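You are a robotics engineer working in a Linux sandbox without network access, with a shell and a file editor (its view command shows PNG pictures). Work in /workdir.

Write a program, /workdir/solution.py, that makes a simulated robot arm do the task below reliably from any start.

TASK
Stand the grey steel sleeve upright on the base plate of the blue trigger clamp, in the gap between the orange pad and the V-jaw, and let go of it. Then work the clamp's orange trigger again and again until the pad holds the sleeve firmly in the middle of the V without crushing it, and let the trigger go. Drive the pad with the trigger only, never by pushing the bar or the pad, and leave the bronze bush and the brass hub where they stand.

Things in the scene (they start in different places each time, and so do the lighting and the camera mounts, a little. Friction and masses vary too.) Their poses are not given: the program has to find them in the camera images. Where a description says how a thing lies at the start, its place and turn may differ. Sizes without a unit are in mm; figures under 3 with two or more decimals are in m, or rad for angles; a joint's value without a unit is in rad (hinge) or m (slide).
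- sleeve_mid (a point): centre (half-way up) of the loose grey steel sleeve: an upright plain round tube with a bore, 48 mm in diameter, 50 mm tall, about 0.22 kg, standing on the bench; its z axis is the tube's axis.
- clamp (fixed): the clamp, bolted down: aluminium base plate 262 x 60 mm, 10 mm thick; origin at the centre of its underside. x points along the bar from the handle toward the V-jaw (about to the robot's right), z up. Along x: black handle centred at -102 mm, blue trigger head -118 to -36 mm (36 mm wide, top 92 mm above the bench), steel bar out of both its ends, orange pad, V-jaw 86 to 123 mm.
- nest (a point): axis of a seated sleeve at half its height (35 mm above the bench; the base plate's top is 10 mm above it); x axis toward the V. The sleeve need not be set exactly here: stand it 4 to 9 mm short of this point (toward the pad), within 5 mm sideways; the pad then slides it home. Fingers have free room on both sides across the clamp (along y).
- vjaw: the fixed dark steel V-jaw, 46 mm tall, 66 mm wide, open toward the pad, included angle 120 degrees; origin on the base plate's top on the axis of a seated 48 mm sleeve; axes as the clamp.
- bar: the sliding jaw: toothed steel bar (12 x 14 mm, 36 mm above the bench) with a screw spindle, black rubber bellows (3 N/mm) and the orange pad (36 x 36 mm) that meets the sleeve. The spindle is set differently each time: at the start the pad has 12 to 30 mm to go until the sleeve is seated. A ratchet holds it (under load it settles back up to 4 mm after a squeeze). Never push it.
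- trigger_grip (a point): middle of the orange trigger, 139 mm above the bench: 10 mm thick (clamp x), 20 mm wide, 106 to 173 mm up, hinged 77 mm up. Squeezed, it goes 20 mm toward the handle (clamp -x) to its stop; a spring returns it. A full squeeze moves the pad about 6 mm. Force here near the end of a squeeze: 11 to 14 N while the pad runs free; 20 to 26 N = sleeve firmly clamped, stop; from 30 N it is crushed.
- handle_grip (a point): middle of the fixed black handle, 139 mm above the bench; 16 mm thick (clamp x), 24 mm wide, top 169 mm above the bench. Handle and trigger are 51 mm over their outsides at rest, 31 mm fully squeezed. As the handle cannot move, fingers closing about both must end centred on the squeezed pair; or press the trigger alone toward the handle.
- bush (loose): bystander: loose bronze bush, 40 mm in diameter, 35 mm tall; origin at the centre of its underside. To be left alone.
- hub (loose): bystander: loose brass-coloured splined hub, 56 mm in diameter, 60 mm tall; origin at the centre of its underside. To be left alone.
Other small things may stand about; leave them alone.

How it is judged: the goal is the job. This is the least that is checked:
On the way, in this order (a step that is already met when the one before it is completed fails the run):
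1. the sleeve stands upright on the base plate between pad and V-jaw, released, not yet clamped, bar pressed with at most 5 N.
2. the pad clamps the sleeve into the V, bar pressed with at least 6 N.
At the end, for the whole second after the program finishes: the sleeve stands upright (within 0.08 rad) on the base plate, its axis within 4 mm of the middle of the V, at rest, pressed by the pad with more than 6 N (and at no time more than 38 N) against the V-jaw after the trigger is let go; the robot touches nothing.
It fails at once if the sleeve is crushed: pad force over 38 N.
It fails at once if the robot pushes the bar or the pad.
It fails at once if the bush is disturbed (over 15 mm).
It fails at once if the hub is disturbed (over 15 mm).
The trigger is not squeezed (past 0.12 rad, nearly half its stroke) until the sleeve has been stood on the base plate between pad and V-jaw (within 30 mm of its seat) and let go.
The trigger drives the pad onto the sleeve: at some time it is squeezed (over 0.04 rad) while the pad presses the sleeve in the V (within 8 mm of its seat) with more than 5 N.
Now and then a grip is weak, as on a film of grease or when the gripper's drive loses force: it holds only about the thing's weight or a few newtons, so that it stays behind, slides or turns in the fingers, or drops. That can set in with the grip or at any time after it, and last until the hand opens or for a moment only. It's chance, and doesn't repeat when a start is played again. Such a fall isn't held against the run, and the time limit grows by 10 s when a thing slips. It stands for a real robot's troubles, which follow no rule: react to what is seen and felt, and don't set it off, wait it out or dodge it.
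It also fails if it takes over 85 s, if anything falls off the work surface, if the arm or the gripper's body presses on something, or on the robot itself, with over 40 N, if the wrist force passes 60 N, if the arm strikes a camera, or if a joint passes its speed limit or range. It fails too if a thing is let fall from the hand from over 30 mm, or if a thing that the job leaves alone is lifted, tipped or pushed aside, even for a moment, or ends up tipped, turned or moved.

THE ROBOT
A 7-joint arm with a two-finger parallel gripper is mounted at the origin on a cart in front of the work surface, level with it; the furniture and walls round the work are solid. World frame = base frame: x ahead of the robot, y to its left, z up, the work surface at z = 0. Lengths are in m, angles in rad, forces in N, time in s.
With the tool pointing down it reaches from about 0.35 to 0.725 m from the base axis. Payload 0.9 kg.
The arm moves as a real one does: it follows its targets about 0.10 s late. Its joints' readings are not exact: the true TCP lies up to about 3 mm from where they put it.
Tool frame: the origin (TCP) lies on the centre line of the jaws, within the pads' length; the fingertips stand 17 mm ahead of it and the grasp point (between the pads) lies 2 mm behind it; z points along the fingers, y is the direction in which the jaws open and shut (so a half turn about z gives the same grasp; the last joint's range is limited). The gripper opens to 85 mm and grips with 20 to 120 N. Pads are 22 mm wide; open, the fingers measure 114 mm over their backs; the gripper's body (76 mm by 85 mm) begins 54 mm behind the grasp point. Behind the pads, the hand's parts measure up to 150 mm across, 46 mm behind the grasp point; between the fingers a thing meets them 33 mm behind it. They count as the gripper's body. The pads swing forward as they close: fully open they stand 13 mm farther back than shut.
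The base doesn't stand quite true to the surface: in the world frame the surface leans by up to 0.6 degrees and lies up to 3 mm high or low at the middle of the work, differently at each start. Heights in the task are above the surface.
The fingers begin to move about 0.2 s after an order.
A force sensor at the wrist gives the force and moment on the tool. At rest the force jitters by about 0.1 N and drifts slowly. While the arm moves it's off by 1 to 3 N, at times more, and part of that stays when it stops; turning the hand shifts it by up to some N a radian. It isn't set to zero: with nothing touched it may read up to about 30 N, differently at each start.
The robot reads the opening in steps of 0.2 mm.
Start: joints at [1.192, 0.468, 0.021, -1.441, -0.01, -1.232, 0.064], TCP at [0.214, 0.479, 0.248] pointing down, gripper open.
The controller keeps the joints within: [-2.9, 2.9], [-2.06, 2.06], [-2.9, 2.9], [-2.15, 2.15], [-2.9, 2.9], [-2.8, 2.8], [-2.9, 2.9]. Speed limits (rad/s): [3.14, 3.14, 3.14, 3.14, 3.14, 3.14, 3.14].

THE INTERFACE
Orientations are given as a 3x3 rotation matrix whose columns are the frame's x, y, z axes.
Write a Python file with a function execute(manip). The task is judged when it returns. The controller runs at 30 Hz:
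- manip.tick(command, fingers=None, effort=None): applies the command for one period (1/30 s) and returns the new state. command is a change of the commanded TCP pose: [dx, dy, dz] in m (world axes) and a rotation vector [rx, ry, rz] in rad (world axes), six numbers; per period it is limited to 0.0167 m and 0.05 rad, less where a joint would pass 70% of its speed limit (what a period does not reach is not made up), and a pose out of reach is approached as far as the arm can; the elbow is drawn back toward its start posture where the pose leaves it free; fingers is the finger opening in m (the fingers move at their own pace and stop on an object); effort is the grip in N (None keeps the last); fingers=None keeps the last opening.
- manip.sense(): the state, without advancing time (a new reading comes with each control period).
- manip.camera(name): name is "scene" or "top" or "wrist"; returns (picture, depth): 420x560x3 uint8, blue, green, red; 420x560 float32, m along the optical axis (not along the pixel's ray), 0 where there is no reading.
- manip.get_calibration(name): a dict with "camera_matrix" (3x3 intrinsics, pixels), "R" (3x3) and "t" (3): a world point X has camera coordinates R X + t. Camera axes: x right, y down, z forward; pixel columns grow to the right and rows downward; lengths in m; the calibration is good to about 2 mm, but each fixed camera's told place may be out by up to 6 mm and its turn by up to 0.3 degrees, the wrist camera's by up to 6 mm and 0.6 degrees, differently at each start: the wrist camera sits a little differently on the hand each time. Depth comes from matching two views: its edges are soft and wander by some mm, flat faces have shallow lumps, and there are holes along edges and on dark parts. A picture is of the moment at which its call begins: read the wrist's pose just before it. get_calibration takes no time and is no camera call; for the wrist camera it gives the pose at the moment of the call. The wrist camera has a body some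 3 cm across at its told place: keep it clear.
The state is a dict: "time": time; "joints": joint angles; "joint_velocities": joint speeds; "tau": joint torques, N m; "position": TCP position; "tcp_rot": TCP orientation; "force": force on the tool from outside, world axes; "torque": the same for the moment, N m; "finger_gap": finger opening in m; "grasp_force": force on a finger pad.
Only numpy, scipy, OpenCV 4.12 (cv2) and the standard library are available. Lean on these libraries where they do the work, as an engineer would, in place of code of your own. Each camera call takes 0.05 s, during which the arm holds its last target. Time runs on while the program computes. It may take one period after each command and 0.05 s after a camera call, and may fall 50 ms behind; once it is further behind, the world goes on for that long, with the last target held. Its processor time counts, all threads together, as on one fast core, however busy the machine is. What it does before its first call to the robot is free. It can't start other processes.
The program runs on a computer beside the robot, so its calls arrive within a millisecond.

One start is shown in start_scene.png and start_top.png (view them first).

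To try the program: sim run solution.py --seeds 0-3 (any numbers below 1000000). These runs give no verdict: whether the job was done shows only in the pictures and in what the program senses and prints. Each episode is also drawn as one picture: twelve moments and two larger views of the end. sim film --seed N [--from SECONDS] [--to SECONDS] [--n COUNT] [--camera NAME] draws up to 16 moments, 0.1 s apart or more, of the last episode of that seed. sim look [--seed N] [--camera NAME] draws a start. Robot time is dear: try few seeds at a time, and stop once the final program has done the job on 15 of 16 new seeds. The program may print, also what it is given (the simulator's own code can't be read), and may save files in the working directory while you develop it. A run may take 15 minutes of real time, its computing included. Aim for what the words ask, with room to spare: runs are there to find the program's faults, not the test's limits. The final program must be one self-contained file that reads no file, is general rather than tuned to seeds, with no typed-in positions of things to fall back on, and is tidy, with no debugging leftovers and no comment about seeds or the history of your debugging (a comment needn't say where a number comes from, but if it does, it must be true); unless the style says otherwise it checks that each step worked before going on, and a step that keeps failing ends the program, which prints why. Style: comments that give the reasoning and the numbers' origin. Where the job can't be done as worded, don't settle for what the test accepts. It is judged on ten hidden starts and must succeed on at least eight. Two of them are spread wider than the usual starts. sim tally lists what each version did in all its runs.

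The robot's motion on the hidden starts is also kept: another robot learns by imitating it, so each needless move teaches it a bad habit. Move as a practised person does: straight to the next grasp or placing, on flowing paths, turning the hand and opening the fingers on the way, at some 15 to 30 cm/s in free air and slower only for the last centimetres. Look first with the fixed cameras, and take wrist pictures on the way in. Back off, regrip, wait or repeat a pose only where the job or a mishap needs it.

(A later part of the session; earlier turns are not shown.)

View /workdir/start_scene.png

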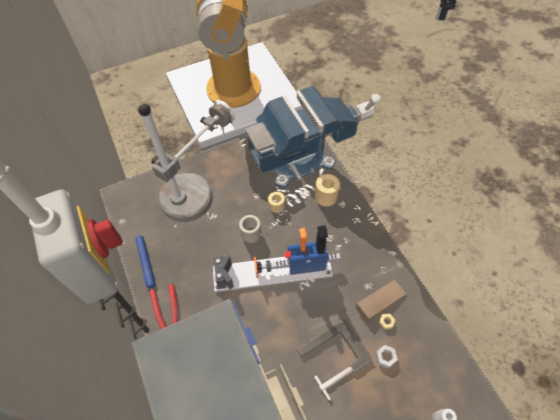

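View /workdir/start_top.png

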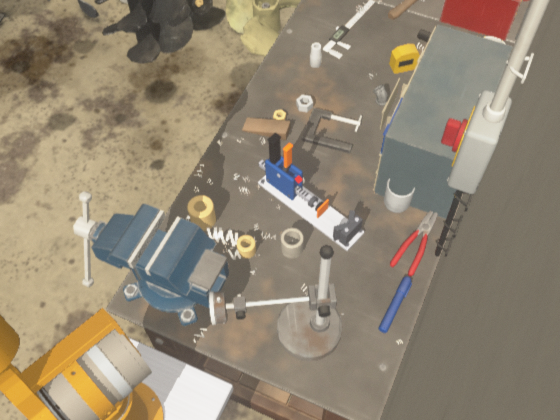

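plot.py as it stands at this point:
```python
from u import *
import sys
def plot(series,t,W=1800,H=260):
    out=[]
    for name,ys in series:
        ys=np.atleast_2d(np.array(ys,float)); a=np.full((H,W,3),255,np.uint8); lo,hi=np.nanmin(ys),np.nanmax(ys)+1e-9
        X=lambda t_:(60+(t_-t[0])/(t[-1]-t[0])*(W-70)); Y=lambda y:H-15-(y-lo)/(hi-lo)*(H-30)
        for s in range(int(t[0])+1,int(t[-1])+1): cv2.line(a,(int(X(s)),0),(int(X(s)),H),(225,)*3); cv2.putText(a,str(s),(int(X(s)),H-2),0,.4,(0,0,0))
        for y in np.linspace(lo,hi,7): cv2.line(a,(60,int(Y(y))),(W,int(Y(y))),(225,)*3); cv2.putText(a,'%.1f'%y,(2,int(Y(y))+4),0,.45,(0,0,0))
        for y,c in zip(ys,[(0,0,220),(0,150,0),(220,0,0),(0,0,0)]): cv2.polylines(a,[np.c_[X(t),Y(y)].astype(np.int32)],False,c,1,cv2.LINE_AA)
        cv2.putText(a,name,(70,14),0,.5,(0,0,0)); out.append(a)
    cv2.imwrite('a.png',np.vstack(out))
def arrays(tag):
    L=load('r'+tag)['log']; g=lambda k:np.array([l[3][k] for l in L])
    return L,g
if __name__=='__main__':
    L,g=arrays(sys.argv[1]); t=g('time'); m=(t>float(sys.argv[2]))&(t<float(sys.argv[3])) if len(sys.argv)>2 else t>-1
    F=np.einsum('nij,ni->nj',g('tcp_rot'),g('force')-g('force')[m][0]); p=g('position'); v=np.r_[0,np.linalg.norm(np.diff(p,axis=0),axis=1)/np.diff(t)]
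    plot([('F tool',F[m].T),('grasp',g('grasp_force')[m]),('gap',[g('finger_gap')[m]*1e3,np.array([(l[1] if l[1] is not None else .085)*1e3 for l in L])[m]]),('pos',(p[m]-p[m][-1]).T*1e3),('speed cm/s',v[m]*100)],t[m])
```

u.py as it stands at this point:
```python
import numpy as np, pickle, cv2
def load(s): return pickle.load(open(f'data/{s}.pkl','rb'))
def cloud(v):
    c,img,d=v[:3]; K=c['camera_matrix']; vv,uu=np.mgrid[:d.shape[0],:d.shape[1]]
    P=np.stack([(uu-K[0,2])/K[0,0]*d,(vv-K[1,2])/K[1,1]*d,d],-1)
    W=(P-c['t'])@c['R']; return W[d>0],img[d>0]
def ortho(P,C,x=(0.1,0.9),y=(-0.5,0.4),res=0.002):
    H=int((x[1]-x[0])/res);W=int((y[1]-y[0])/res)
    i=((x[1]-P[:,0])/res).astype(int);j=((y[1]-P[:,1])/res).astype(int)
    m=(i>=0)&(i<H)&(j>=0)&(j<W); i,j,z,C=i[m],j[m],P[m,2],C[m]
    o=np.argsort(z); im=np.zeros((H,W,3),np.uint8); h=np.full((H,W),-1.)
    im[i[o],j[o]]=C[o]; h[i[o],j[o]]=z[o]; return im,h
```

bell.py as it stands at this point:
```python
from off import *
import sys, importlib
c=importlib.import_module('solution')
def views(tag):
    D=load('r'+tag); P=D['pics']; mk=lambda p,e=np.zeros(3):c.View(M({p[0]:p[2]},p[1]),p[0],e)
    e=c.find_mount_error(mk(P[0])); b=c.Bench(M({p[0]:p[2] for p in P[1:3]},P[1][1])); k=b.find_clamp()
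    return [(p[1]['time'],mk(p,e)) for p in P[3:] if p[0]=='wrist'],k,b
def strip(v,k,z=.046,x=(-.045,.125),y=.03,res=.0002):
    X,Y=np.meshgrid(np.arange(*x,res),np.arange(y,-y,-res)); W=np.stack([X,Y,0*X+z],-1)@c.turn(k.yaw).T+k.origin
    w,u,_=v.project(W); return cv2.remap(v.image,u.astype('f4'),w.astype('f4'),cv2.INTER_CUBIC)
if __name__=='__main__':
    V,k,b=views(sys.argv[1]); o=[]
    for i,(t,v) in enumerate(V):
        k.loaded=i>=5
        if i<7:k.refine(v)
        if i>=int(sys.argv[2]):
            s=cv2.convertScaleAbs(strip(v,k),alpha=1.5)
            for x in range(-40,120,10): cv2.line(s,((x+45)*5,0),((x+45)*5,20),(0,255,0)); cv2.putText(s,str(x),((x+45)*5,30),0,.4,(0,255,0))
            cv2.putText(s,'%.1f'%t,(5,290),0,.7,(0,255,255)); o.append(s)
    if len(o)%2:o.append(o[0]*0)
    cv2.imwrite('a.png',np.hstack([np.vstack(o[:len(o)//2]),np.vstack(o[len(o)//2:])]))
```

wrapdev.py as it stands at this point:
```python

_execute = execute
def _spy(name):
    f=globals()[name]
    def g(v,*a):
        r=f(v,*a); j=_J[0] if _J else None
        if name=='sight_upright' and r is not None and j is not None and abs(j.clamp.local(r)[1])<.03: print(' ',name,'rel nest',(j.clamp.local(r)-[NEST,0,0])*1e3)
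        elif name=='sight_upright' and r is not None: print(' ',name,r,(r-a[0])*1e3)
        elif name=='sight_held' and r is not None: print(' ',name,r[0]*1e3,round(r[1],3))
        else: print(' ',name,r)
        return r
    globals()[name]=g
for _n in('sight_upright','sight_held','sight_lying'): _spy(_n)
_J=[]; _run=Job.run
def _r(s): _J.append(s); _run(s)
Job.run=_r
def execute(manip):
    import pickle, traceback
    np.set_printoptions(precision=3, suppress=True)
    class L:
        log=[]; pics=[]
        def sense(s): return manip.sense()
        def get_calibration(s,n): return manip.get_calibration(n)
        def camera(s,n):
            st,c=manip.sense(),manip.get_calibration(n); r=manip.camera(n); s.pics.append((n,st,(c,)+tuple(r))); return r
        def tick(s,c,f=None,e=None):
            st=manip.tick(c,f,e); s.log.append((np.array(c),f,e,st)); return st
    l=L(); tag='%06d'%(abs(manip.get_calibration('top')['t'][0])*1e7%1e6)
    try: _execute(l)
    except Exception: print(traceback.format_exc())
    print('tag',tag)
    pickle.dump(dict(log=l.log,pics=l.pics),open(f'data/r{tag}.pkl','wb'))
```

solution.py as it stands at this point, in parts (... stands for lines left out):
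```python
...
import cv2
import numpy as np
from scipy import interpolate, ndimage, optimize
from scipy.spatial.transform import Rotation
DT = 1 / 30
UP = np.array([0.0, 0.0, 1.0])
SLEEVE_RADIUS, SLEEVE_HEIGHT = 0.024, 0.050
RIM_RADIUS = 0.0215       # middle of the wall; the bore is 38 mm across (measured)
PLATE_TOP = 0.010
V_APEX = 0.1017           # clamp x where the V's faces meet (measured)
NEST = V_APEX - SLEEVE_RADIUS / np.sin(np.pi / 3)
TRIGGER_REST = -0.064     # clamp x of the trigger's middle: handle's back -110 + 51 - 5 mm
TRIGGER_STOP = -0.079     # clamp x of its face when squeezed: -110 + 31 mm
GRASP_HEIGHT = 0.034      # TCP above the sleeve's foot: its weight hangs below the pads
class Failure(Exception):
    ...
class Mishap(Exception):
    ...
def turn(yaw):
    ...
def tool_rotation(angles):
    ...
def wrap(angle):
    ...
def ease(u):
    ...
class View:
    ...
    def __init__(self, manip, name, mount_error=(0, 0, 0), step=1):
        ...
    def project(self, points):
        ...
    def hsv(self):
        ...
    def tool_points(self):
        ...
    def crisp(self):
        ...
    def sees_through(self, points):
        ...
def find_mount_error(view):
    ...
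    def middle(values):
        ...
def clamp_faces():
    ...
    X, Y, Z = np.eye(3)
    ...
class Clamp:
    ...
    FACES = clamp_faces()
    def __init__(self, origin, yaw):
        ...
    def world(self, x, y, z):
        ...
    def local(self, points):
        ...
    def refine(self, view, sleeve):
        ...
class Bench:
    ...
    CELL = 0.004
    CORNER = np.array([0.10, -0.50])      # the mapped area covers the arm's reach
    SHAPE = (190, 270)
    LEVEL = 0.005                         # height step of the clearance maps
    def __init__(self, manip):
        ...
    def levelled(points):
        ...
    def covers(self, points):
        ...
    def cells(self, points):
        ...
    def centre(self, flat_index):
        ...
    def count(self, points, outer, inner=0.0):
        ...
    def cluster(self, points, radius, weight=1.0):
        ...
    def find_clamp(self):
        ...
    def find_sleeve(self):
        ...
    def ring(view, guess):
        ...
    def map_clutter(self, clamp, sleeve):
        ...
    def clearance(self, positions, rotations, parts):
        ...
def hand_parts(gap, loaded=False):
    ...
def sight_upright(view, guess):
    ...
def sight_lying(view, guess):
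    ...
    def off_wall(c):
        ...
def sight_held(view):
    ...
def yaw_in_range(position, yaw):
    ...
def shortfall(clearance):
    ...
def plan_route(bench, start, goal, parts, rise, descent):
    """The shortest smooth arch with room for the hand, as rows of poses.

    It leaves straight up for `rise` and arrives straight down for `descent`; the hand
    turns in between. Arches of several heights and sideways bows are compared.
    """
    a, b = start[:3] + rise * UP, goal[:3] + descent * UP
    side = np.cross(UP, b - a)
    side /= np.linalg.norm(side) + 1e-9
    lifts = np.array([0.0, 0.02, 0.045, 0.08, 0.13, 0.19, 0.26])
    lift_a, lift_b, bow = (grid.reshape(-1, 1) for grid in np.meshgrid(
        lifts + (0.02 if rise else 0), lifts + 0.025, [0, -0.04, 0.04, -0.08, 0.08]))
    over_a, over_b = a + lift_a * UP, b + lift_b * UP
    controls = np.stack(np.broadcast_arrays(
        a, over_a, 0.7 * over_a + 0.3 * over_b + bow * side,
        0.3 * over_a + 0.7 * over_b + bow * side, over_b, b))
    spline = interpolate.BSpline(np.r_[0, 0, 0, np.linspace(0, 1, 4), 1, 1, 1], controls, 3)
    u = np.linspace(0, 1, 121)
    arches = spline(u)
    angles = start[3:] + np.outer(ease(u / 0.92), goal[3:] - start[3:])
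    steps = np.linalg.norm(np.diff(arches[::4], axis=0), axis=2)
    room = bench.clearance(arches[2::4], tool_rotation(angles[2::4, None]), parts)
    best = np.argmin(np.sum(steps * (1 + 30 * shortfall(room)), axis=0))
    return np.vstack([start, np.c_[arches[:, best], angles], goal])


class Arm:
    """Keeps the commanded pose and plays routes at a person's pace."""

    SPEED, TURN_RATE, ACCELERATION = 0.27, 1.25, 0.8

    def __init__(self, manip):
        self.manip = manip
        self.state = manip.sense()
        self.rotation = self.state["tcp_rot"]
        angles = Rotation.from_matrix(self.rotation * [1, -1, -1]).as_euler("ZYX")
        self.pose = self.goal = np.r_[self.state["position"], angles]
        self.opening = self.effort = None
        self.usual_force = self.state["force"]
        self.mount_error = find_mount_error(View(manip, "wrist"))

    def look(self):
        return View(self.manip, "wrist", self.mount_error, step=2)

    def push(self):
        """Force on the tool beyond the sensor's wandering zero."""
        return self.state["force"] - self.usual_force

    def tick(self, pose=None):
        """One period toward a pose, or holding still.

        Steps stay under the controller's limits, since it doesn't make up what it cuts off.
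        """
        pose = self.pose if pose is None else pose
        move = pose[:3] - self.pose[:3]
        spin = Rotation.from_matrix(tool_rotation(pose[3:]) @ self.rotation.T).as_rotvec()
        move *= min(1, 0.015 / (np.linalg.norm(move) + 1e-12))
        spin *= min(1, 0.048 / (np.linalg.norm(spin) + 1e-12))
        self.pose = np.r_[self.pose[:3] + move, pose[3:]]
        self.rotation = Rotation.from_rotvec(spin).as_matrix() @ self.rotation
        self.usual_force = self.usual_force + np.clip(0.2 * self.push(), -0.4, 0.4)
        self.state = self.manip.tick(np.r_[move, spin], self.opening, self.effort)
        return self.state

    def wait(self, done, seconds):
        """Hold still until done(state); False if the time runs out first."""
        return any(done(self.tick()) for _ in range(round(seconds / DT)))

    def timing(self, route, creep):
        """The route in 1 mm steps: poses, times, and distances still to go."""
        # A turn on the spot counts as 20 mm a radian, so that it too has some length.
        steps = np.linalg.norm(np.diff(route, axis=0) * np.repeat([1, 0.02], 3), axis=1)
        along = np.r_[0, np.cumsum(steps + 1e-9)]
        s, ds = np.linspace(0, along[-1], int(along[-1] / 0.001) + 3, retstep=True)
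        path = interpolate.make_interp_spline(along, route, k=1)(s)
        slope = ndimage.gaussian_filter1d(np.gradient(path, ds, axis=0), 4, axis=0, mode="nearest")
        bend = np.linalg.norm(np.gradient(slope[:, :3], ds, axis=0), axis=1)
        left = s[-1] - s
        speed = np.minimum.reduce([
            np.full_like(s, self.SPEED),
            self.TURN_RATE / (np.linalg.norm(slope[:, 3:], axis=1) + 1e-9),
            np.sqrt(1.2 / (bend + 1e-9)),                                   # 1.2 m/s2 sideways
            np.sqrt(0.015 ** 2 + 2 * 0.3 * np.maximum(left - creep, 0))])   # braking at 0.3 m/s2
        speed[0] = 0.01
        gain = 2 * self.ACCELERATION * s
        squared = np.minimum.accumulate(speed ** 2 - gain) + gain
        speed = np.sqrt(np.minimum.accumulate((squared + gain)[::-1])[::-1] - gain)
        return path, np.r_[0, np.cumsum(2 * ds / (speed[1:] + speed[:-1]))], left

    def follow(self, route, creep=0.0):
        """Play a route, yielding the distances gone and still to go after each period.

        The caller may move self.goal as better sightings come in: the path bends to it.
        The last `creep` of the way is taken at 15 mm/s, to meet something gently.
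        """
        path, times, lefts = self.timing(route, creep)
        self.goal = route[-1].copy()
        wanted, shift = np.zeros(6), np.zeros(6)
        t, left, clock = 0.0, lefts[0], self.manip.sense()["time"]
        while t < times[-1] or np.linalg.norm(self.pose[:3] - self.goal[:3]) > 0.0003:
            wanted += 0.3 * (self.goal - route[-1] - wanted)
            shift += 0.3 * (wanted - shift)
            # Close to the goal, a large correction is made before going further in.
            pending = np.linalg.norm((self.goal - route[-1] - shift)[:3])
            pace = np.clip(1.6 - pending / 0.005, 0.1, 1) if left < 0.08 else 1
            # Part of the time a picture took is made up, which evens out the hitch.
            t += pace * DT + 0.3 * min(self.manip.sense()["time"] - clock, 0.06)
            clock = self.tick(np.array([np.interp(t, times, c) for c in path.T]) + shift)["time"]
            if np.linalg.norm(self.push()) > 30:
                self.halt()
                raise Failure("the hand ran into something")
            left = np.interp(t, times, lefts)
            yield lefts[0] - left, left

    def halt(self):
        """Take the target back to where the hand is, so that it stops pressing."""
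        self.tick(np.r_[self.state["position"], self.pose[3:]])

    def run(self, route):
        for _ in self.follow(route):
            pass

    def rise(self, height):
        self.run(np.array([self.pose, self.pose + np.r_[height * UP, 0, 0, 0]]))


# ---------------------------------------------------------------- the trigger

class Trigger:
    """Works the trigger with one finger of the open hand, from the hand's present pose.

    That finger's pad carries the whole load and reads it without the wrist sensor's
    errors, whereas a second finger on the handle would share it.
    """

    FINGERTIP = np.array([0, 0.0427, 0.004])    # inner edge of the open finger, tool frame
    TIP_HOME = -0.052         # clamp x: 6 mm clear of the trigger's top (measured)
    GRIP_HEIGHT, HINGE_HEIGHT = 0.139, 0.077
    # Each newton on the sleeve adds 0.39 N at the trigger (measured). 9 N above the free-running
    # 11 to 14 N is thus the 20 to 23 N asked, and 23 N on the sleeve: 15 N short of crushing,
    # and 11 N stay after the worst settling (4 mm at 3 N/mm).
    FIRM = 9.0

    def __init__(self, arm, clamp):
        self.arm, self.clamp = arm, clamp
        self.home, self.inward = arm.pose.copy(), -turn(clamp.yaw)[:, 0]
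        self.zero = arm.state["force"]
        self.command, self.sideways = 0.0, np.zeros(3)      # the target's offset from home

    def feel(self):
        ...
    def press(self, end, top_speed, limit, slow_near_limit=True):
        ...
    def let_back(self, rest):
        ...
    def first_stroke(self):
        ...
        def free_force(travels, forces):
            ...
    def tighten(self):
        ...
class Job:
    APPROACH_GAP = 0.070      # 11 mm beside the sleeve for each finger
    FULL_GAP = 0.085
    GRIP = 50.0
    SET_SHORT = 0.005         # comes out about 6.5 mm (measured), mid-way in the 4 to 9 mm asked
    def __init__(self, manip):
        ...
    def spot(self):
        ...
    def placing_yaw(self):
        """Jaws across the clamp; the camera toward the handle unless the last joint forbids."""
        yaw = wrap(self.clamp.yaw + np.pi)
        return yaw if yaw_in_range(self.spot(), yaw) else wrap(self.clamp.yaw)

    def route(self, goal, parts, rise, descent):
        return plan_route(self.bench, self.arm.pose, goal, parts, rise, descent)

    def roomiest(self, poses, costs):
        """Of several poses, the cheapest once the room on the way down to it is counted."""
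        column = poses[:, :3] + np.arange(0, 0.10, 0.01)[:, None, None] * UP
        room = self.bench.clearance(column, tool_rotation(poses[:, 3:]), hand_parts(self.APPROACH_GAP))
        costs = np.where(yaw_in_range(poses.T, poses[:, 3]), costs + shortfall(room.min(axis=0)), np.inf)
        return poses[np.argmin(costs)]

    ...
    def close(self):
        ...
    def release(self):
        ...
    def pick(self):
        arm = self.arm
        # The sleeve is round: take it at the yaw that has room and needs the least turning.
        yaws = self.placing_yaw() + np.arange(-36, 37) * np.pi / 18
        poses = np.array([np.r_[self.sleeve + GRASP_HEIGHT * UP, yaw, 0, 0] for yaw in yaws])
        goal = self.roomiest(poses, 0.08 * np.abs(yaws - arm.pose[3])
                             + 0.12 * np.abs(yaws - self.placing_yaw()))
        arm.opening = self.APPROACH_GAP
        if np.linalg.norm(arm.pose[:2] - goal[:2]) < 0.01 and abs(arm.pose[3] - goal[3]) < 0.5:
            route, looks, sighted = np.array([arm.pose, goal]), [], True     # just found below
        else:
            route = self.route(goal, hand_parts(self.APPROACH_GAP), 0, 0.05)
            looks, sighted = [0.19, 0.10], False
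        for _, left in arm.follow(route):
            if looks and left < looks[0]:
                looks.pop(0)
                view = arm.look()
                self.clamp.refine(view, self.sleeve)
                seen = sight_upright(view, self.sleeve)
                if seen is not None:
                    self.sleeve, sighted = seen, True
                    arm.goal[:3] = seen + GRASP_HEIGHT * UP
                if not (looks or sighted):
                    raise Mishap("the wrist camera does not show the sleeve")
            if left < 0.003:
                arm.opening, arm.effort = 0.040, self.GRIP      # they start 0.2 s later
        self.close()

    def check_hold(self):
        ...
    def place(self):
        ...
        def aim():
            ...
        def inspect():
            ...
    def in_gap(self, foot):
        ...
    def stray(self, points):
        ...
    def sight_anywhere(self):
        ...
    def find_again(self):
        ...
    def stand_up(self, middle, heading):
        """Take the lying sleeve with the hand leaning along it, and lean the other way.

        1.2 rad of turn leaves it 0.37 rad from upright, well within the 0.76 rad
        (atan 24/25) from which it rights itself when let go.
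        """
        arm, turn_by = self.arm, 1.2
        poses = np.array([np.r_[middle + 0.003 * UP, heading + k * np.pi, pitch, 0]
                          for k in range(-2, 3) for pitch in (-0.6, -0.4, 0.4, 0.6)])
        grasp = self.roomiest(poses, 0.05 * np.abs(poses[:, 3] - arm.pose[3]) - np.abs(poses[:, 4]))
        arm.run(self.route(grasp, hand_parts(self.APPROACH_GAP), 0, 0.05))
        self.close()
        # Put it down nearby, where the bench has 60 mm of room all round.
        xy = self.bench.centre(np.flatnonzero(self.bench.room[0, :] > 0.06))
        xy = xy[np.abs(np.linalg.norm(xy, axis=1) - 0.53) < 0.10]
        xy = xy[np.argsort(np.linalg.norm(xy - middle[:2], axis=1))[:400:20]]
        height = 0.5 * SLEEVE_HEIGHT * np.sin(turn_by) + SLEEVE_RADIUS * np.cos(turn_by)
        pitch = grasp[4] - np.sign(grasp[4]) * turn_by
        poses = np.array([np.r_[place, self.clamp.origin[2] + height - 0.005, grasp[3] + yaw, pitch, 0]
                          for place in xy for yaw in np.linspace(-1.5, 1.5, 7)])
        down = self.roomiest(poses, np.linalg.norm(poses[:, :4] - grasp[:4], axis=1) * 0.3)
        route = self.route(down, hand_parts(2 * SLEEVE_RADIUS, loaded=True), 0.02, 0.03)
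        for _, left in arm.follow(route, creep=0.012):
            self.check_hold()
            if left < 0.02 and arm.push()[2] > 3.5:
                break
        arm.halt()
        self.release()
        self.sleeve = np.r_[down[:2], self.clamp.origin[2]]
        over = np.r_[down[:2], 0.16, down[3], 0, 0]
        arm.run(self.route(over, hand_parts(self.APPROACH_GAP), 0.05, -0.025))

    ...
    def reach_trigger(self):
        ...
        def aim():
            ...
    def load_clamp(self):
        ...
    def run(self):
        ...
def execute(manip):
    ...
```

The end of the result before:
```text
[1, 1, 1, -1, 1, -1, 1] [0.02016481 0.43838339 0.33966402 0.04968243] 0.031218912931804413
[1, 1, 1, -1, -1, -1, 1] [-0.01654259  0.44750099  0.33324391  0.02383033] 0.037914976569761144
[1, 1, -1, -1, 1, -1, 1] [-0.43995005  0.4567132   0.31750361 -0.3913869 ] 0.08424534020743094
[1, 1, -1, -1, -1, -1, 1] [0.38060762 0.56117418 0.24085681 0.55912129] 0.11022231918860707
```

```bash
cd /workdir; python3 - <<'E'
s=open('solution.py').read()
def rep(a,b):
    global s
    assert s.count(a)==1,a
    s=s.replace(a,b)
a=s.index("    # Each newton on the sleeve"); b=s.index("    def __init__(self, arm, clamp)")
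s=s[:a]+'''    # The stopping force is counted from the free-running force of the first stroke, because
    # both depend on how the finger pushes: one that doesn't drag reads about 9 N where the
    # task gives 11 to 14 N. Each newton on the sleeve adds 0.36 N (measured by the bellows),
    # so 8.7 N more is 24 N on it: 14 N short of crushing, and 12 N stay after the worst
    # settling (4 mm at 3 N/mm). On top of 11 to 14 N it is the 20 to 23 N asked.
    FIRM = 8.7

'''+s[b:]
rep('''            route = self.route(goal, hand_parts(self.APPROACH_GAP), 0, 0.05)
            looks''','''            route = self.route_to_sleeve(goal)
            looks''')
rep("arm.run(self.route(grasp, hand_parts(self.APPROACH_GAP), 0, 0.05))","arm.run(self.route_to_sleeve(grasp))")
rep('''    def roomiest(''','''    def route_to_sleeve(self, goal):
        """The map leaves the sleeve out, so keep 50 mm above the grasp until right over it."""
        rise = max(goal[2] + 0.05 - self.arm.pose[2], 0)
        return self.route(goal, hand_parts(self.APPROACH_GAP), rise, 0.05)

    def roomiest(''')
open('solution.py','w').write(s)
w=open('wrapdev.py').read()
w=w.replace("            st=manip.tick(c,f,e);","""            if INJECT:
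                n=manip.sense()
                if not T0 and n['grasp_force']>20: T0.append(n['time'])
                if T0 and INJECT[0]<=n['time']-T0[0]<INJECT[0]+INJECT[1]: f=.056
            st=manip.tick(c,f,e);""").replace("_execute = execute","_execute = execute; T0=[]; INJECT=None")
open('wrapdev.py','w').write(w)
E
mk(){ cat solution.py wrapdev.py | sed "s/INJECT=None/INJECT=$2/" > $1; }
mk i1.py '(0.0,0.3)'; mk i2.py '(0.65,0.2)'; mk i3.py '(0.95,0.2)'
sim run i1.py --seeds 2; sim run i2.py --seeds 4; sim run i3.py --seeds 5
```

```text
seed 2: ran (21.47 s, 0.62 s of it while the program computed)
  peaks (forces smoothed over 0.04 s; joint_speed as a share of its limit): {'wrist_N': 17.31, 'joint_speed': 0.43}
  printed:
      sight_upright None
      sight_upright [ 0.514 -0.026 -0.002] [-1.373 -0.083 -1.658]
      sight_held [-1.564  0.    67.509] -0.011
    At 4.8 s the sleeve slipped out of the fingers.
      sight_upright None
      sight_upright None
      sight_upright [ 0.515 -0.026 -0.002] [-0.32  -0.383 -1.821]
      sight_upright None
      sight_upright None
      sight_upright [ 0.515 -0.025 -0.002] [-0.219 -0.4   -1.852]
      sight_upright [ 0.515 -0.025 -0.002] [-0.001 -0.163 -0.038]
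      sight_upright [ 0.514 -0.025 -0.002] [-1.124  0.706  0.12 ]
      sight_held [-1.73   0.    34.798] 0.012
      sight_held [-2.154  0.    34.564] -0.003
      sight_upright rel nest [-6.89   1.118  9.532]
      sight_upright rel nest [-7.497  2.719  9.452]
    stroke 24 0.0274 0.0271 8.6 [10.4 10.8 11.   9.  10.6  7.4]
    stroke 24 0.0277 0.0271 8.6 [11.4  8.9 10.6  8.3  9.   7.2]
    stroke 28 0.0273 0.0271 8.6 [11.9 11.9 13.3 11.5 11.8 11.7]
    stroke 46 0.0272 0.0271 8.6 [16.5 16.5 16.6 16.7 16.9 16.9]
      sight_upright rel nest [-2.165  0.11   9.123]
    Sleeve clamped, with 16.8 N on the trigger.
    tag 034759
seed 2 drawn, picture: /workdir/pics/film_19_2.png
1 run
seed 4: stopped at 22.69 s: the program stopped with an error, or used up its computing time (22.69 s, 0.78 s of it while the program computed)
  peaks (forces smoothed over 0.04 s; joint_speed as a share of its limit): {'wrist_N': 13.25, 'joint_speed': 0.18}
  printed:
    Traceback (most recent call last):
      File "/workdir/i2.py", line 978, in execute
        pickle.dump(dict(log=l.log,pics=l.pics),open(f'data/r{tag}.pkl','wb'))
        ~~~~~~~~~~~^^^^^^^^^^^^^^^^^^^^^^^^^^^^^^^^^^^^^^^^^^^^^^^^^^^^^^^^^^^
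    OSError: [Errno 27] File too large
      sight_upright [ 0.56   0.049 -0.   ] [ 6.357  5.879 -0.071]
      sight_upright [0.56  0.047 0.   ] [ 0.03  -1.895  0.282]
      sight_held [-1.529  0.    34.597] -0.007
      sight_held [-1.664  0.    34.457] -0.009
    At 4.8 s the sleeve slipped out of the fingers.
      sight_upright None
      sight_upright None
      sight_upright None
      sight_lying None
      sight_upright None
      sight_upright None
      sight_upright None
      sight_lying None
      sight_upright None
      sight_upright None
      sight_upright None
      sight_lying None
      sight_upright None
      sight_upright None
      sight_upright None
      sight_lying None
      sight_upright None
      sight_upright None
      sight_upright None
      sight_lying None
      sight_upright None
      sight_upright None
      sight_upright None
      sight_lying None
      sight_upright None
      sight_upright None
      sight_upright None
      sight_lying None
      sight_upright None
      sight_upright None
      sight_upright None
      sight_lying None
      sight_upright None
      sight_upright None
      sight_upright None
      sight_lying None
      sight_upright None
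      sight_upright None
      sight_upright None
      sight_lying None
      sight_upright None
      sight_upright None
      sight_upright None
      sight_lying None
      sight_upright None
      sight_upright None
      sight_upright None
      sight_lying None
    Stopped: the sleeve cannot be found standing or lying at rest.
    tag 130176
seed 4 drawn, picture: /workdir/pics/film_20_4.png
1 run
seed 5: ran (10.17 s, 0.33 s of it while the program computed)
  peaks (forces smoothed over 0.04 s; joint_speed as a share of its limit): {'wrist_N': 32.26, 'joint_speed': 0.23}
  printed:
      sight_upright None
      sight_upright [ 0.487 -0.045 -0.002] [ 0.919  7.199 -2.392]
      sight_held [-2.104  0.    35.028] 0.012
      sight_held [-2.2    0.    34.871] 0.009
      sight_held [-1.983  0.    36.267] 0.02
    At 5.5 s the sleeve slipped out of the fingers.
      sight_upright None
      sight_upright None
      sight_upright rel nest [-27.476 -15.973   9.662]
      sight_upright None
      sight_upright None
      sight_upright rel nest [-27.459 -16.046   9.683]
      sight_upright rel nest [-27.385 -15.169   9.79 ]
      sight_upright rel nest [-27.022 -15.413   9.798]
      sight_held [ 0.066  0.    35.819] 0.037
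      sight_held [ 0.82   0.    36.638] 0.051
    Stopped: the hand ran into something.
    tag 054938
seed 5 drawn, picture: /workdir/pics/film_21_5.png
1 run
```

View /workdir/pics/film_20_4.png

View /workdir/pics/film_21_5.png

```bash
cd /workdir; ls -la data; python3 plot.py 054938 3 12; python3 - <<'E'
from u import *
P=[p for p in load('r054938')['pics'] if p[0]=='wrist'][3:]
ims=[cv2.putText(p[2][1].copy(),'%.1f'%p[1]['time'],(5,30),0,1,(0,255,255),2) for p in P]
while len(ims)%4: ims.append(ims[0]*0)
cv2.imwrite('b.png',cv2.resize(np.vstack([np.hstack(ims[i:i+4]) for i in range(0,len(ims),4)]),None,fx=.8,fy=.8))
E
```

View /workdir/b.png

View /workdir/a.png

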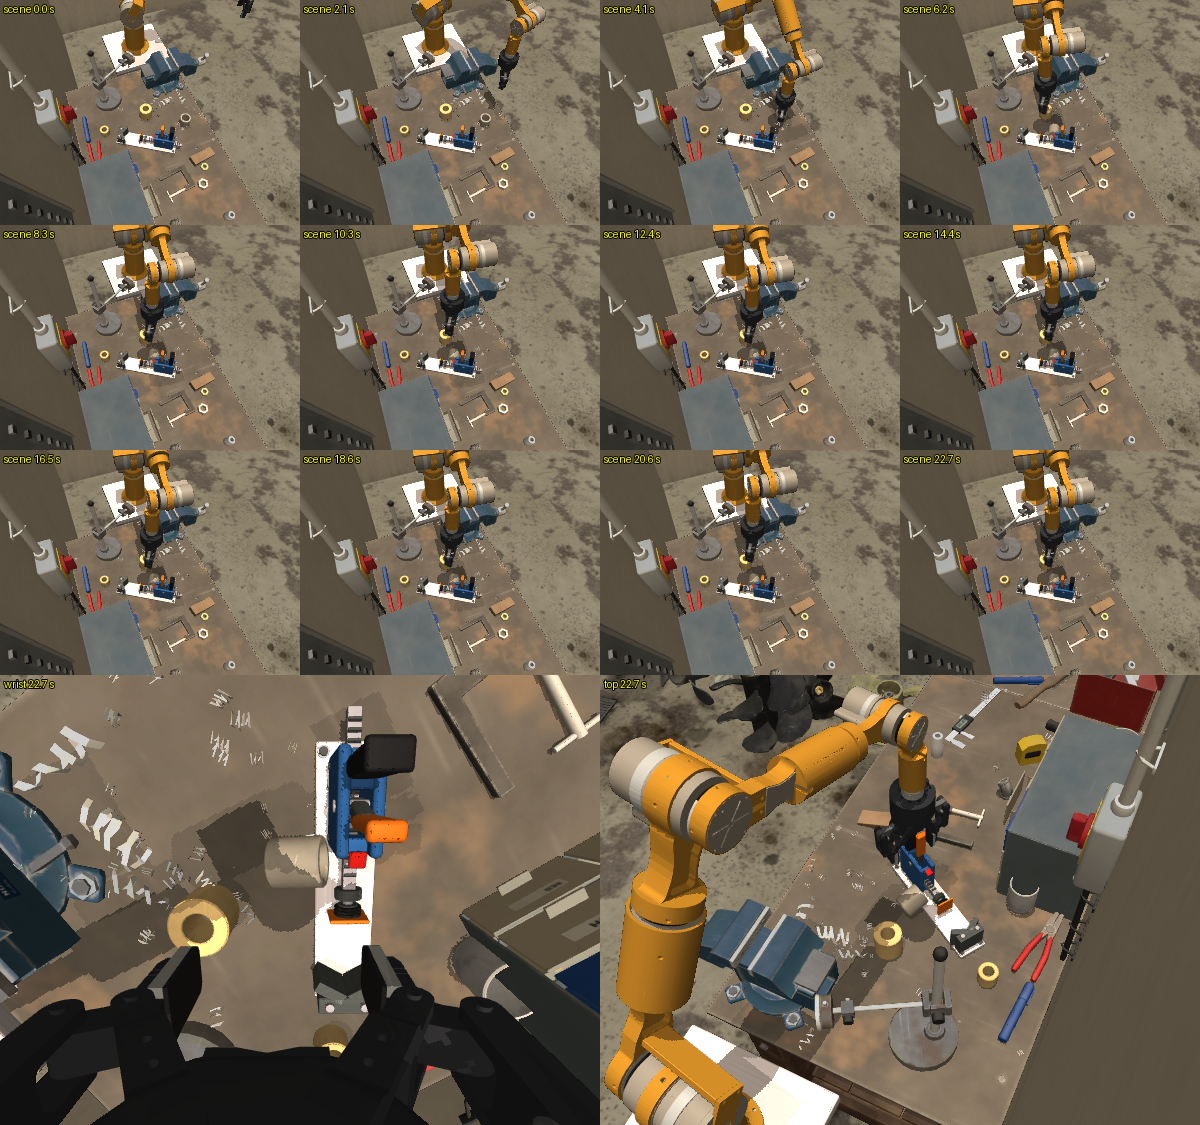

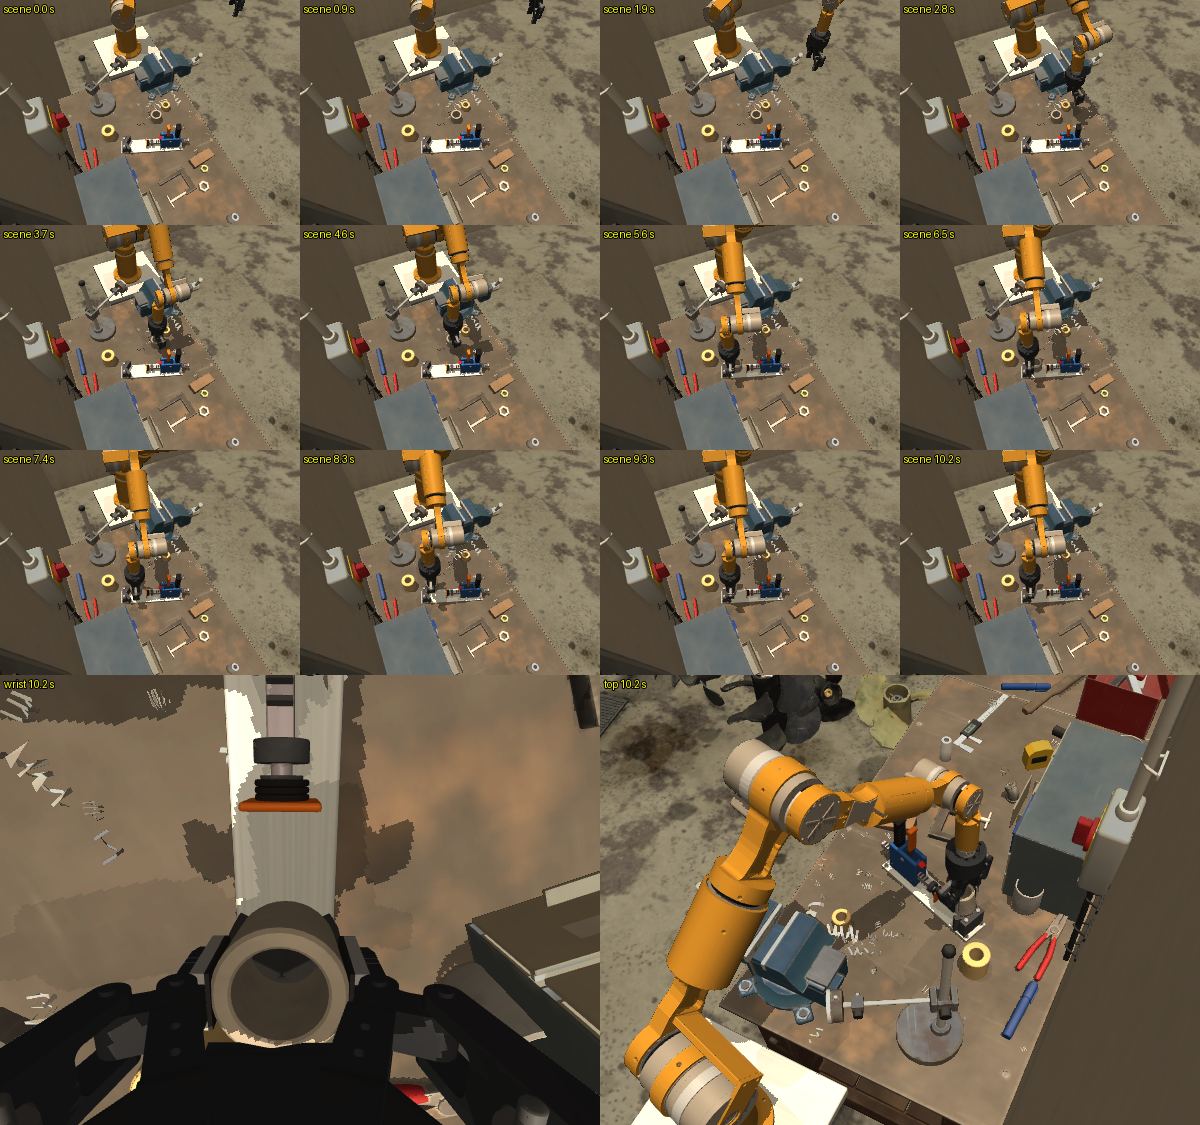

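```text
total 330408
drwxr-xr-x 2 agent agent     4096 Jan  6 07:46 .
drwxr-xr-x 4 agent agent     4096 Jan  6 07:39 ..
-rw-r--r-- 1 agent agent 25010526 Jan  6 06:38 e5.pkl
-rw-r--r-- 1 agent agent   104894 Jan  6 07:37 fx005790.png
-rw-r--r-- 1 agent agent   108056 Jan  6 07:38 fx081717.png
-rw-r--r-- 1 agent agent   110519 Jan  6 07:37 fx108665.png
-rw-r--r-- 1 agent agent   105044 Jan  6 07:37 fx124034.png
-rw-r--r-- 1 agent agent    96350 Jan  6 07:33 fx322534.png
-rw-r--r-- 1 agent agent 20130410 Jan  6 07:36 r005790.pkl
-rw-r--r-- 1 agent agent 25090261 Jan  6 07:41 r034759.pkl
-rw-r--r-- 1 agent agent 23221091 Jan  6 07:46 r054938.pkl
-rw-r--r-- 1 agent agent 16839218 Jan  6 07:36 r081717.pkl
-rw-r--r-- 1 agent agent 16839322 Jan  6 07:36 r108665.pkl
-rw-r--r-- 1 agent agent 26869104 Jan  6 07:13 r109965.pkl
-rw-r--r-- 1 agent agent 16833754 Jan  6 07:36 r124034.pkl
-rw-r--r-- 1 agent agent 67108864 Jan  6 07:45 r130176.pkl
-rw-r--r-- 1 agent agent 28687694 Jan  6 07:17 r143139.pkl
-rw-r--r-- 1 agent agent 18423772 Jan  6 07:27 r322534.pkl
-rw-r--r-- 1 agent agent  6587980 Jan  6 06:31 s0.pkl
-rw-r--r-- 1 agent agent  6587980 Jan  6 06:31 s1.pkl
-rw-r--r-- 1 agent agent  6587980 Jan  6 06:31 s2.pkl
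-rw-r--r-- 1 agent agent  6587980 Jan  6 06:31 s3.pkl
-rw-r--r-- 1 agent agent  6587980 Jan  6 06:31 s4.pkl
-rw-r--r-- 1 agent agent  6587980 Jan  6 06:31 s5.pkl
-rw-r--r-- 1 agent agent  6587980 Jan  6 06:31 s6.pkl
-rw-r--r-- 1 agent agent  6587980 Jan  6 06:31 s7.pkl
```

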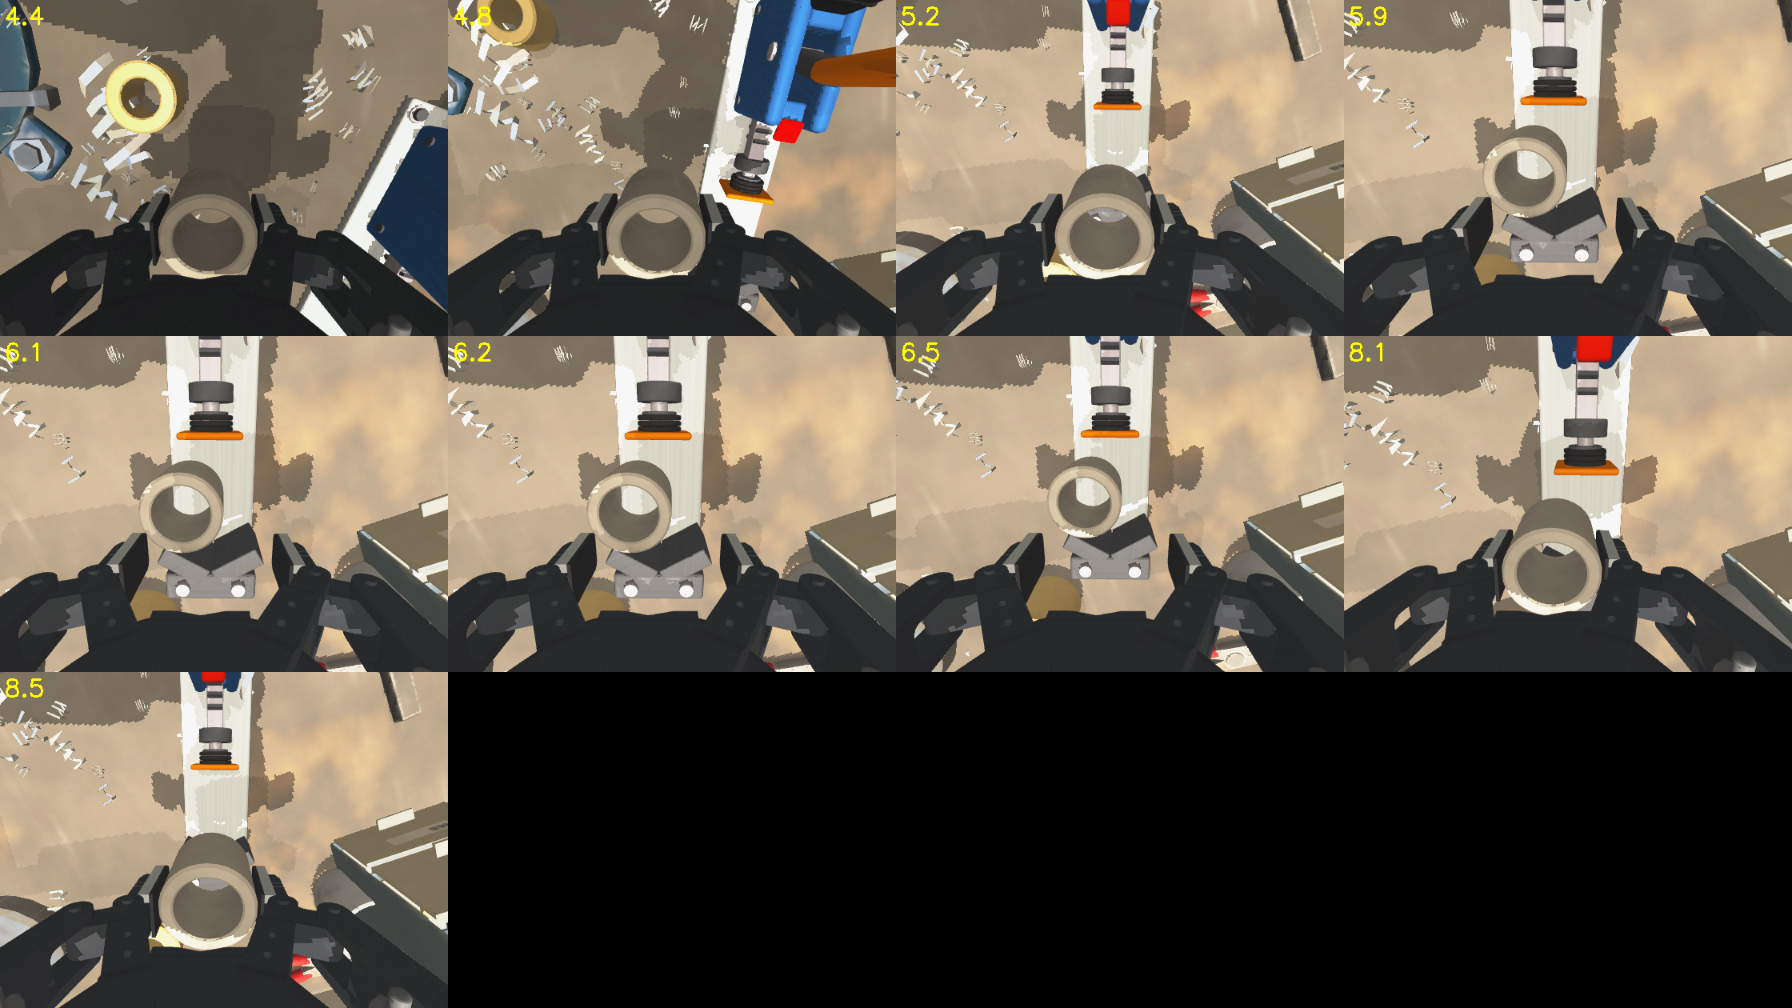

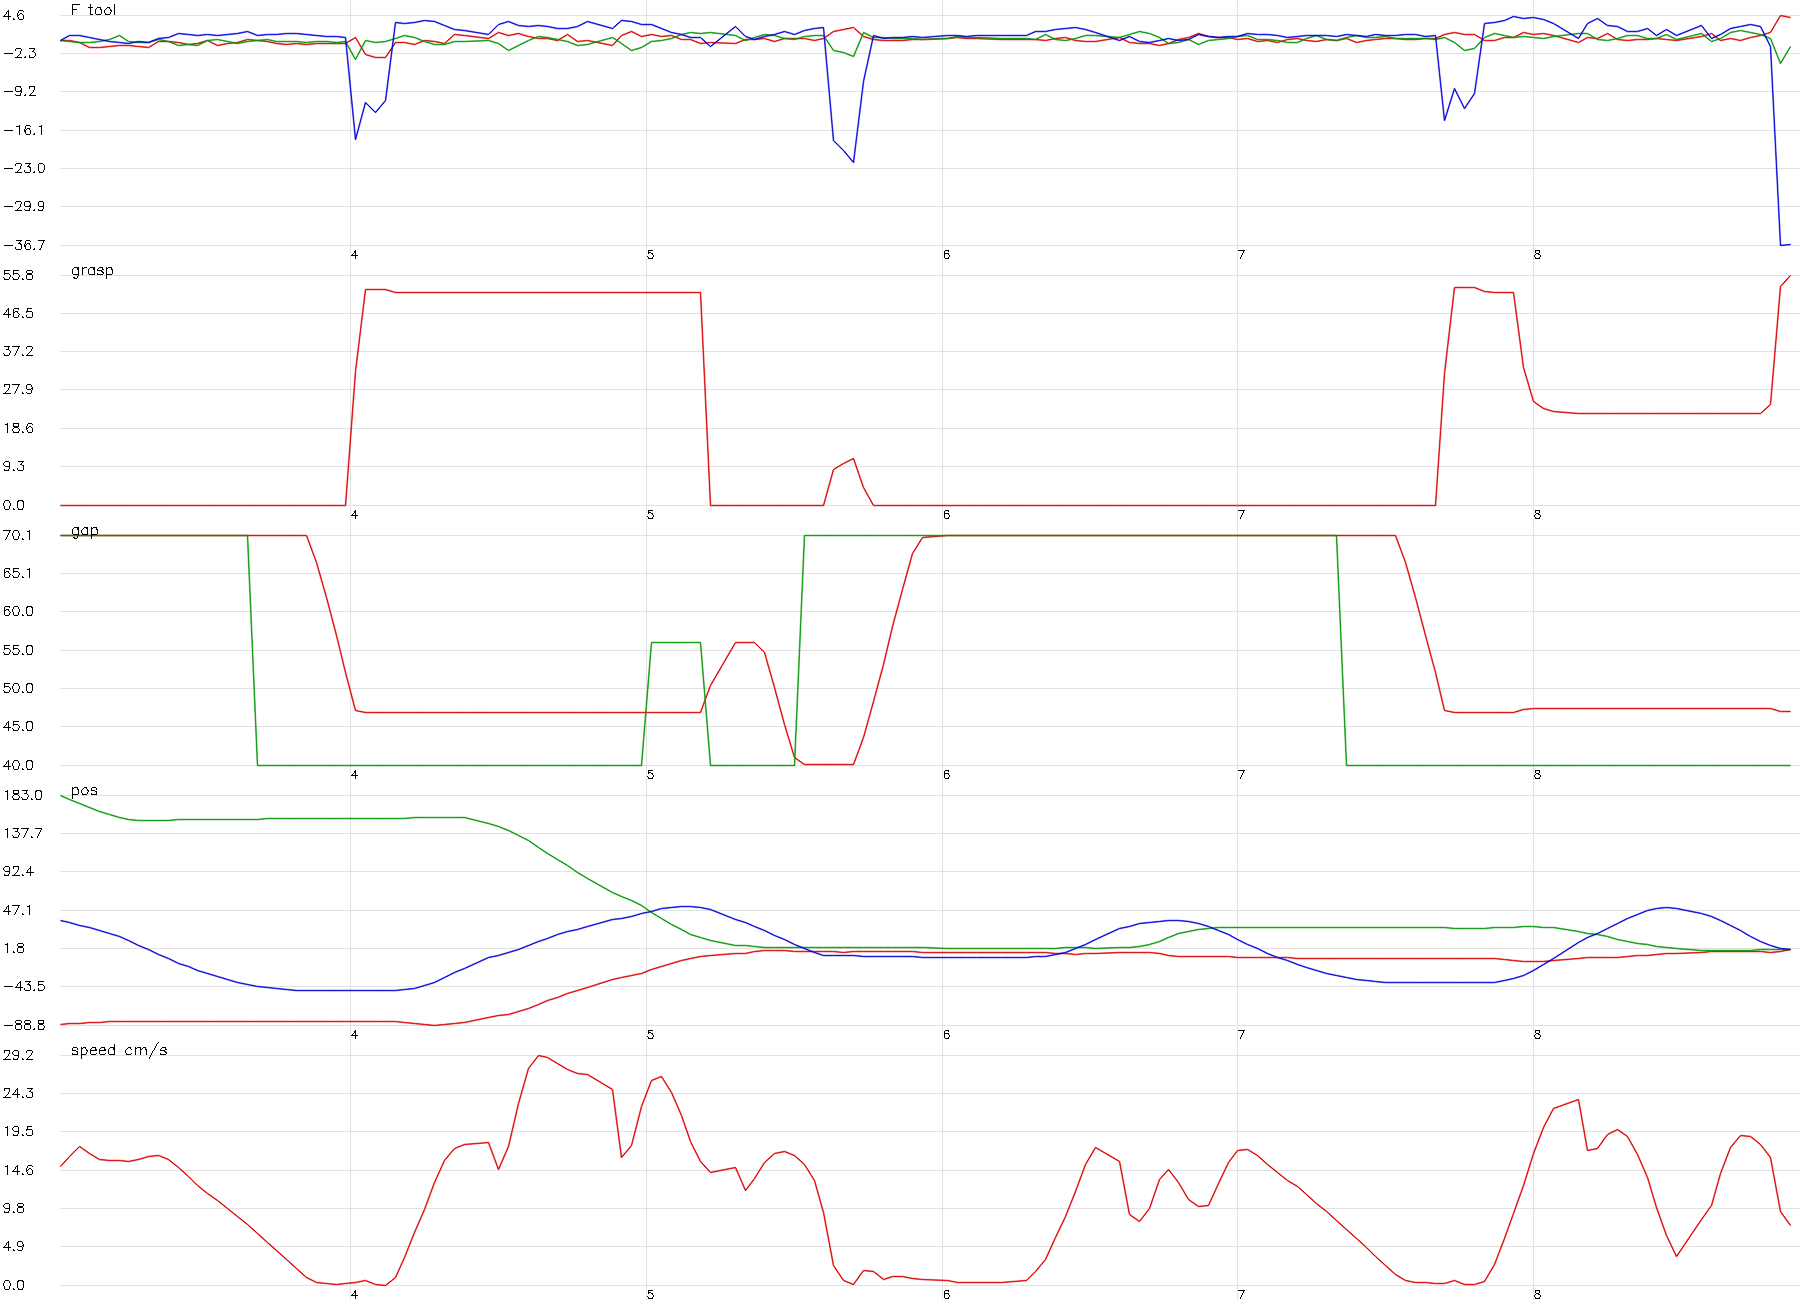

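```bash
cd /workdir; cat > v2.py <<'E'
from bell import *
from scipy.spatial.transform import Rotation as Ro
np.set_printoptions(precision=1,suppress=True,linewidth=160)
V,k,b=views('054938'); k.refine(V[0][1],np.array([.487,-.045,0]))
for t,v in V[1:]:
    k.refine(v,v.tcp+v.tcp_rot@[0,0,.034] if t<5.5 or t>7.5 else k.world(.047,-.016,.01)); print(round(t,1),k.world(.069,0,0)*1e3,k.doubt*1e3)
D=load('r054938'); p=D['pics'][0][1]['position'].copy()
for cmd,f,e,s in D['log']:
    p+=cmd[:3]
    if s['time']>8.1: print('%.2f'%s['time'],k.local(p)*1e3,k.local(s['position'])*1e3,Ro.from_matrix(s['tcp_rot']*[1,-1,-1]).as_euler('ZYX')*1e3,s['force'])
E
python3 v2.py; sim film --seed 5 --from 8.3 --to 9.1 --n 9 --camera wrist
```

```text
2.9 [ 569.7 -201.9   -2.7] [ 1.8  1.7  1.6 11.9]
4.4 [ 568.7 -201.6   -2.7] [ 2.3  1.6  1.6 10.1]
4.8 [ 569.  -201.7   -2.6] [ 2.8  1.6  1.6 10. ]
5.2 [ 568.7 -201.6   -3. ] [ 3.2  1.6  1.6 11.4]
5.9 [ 568.6 -201.5   -3.2] [ 3.5  1.6  1.6 12.2]
6.1 [ 568.7 -201.6   -3.4] [ 3.8  1.6  1.6 12.5]
6.2 [ 568.9 -201.7   -3.4] [ 4.1  1.6  1.6 12.7]
6.5 [ 569.  -201.7   -3.2] [ 4.4  1.6  1.6 12.7]
8.1 [ 569.1 -201.7   -2.9] [ 4.6  1.6  1.6 12.9]
8.5 [ 566.3 -208.4   -3.1] [ 2.3  1.6  1.6 12.6]
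8.15 [ 48.9  -9.1 110.1] [ 43.1 -14.4  92.5] [1208.4   -1.3    4.3] [  3.3 -14.6  -2.3]
8.18 [ 51.2  -7.5 116.6] [ 44.5 -12.8  97.7] [1208.9   -1.3    2.1] [  3.7 -13.7  -4.9]
8.22 [ 53.1  -6.1 122.3] [ 46.3 -12.  103.2] [1209.4   -1.4    3.9] [  2.7 -13.6  -5.8]
8.25 [ 54.8  -4.9 127.2] [ 48.5 -11.  109.1] [1209.8   -1.3    5.9] [  2.7 -12.6  -4.5]
8.28 [ 56.2  -3.9 131.2] [ 50.8  -9.5 115. ] [1209.9   -1.1    5.9] [  2.6 -13.9  -4.4]
8.32 [ 57.5  -3.  134.3] [ 52.9  -7.7 120.7] [1209.9   -1.     4.7] [  3.2 -14.1  -3.5]
8.35 [ 59.2  -1.8 135.5] [ 54.7  -6.2 125.7] [1209.8   -1.     3.5] [  3.3 -14.   -3.5]
8.38 [ 60.2  -1.1 133.1] [ 56.4  -4.8 129.7] [1210.1   -1.     2.5] [  2.7 -13.9  -4. ]
8.42 [ 60.7  -0.8 129.7] [ 57.9  -3.4 132.3] [1210.5   -1.1    1.2] [  2.8 -13.8  -2.8]
8.45 [ 61.1  -0.5 125.3] [ 59.1  -2.  133.2] [1210.7   -1.3   -1. ] [  3.4 -14.   -3.7]
8.48 [ 61.3  -0.3 120. ] [ 60.1  -1.5 132.8] [1210.8   -1.2   -1.6] [  2.5 -14.   -2.7]
8.57 [ 61.4  -0.2 110.9] [ 61.    0.8 126.4] [1211.1   -1.7   -5.2] [  3.8 -13.6  -4.6]
8.60 [ 61.3  -0.1 104.8] [ 61.1   1.  123. ] [1211.5   -1.2   -4.7] [  2.7 -12.6  -2.1]
8.63 [61.2 -0.1 98.9] [ 61.4   1.4 118.3] [1212.2    0.5   -5.2] [  2.6 -14.   -3. ]
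8.67 [61.1 -0.1 93.4] [ 61.3   1.6 112.5] [1212.2    3.7   -5.4] [  3.8 -14.   -3.9]
8.70 [60.9 -0.  88.2] [ 61.    1.5 106.2] [1212.2    8.3   -4.4] [  4.  -14.4  -4.4]
8.73 [60.8 -0.  83.3] [ 60.8   1.1 100. ] [1212.4   13.7   -2.8] [  3.8 -13.8  -4.7]
8.77 [60.8 -0.  78.8] [60.6  0.7 94. ] [1212.6   19.2   -1.4] [  3.6 -13.5  -4.4]
8.80 [60.7 -0.  74.5] [60.3  0.6 88.6] [1212.9   24.3   -0.7] [  3.3 -12.6  -0.7]
8.83 [60.6 -0.  70.6] [60.1  1.5 85.7] [1213.5   29.1   -2.5] [ 0.3 -7.1 34.8]
8.87 [60.1  1.5 85.5] [59.7  3.1 83.7] [1214.2   33.    -7. ] [ 2.9 -8.4 34.7]
picture: /workdir/pics/part_1_5.png
```

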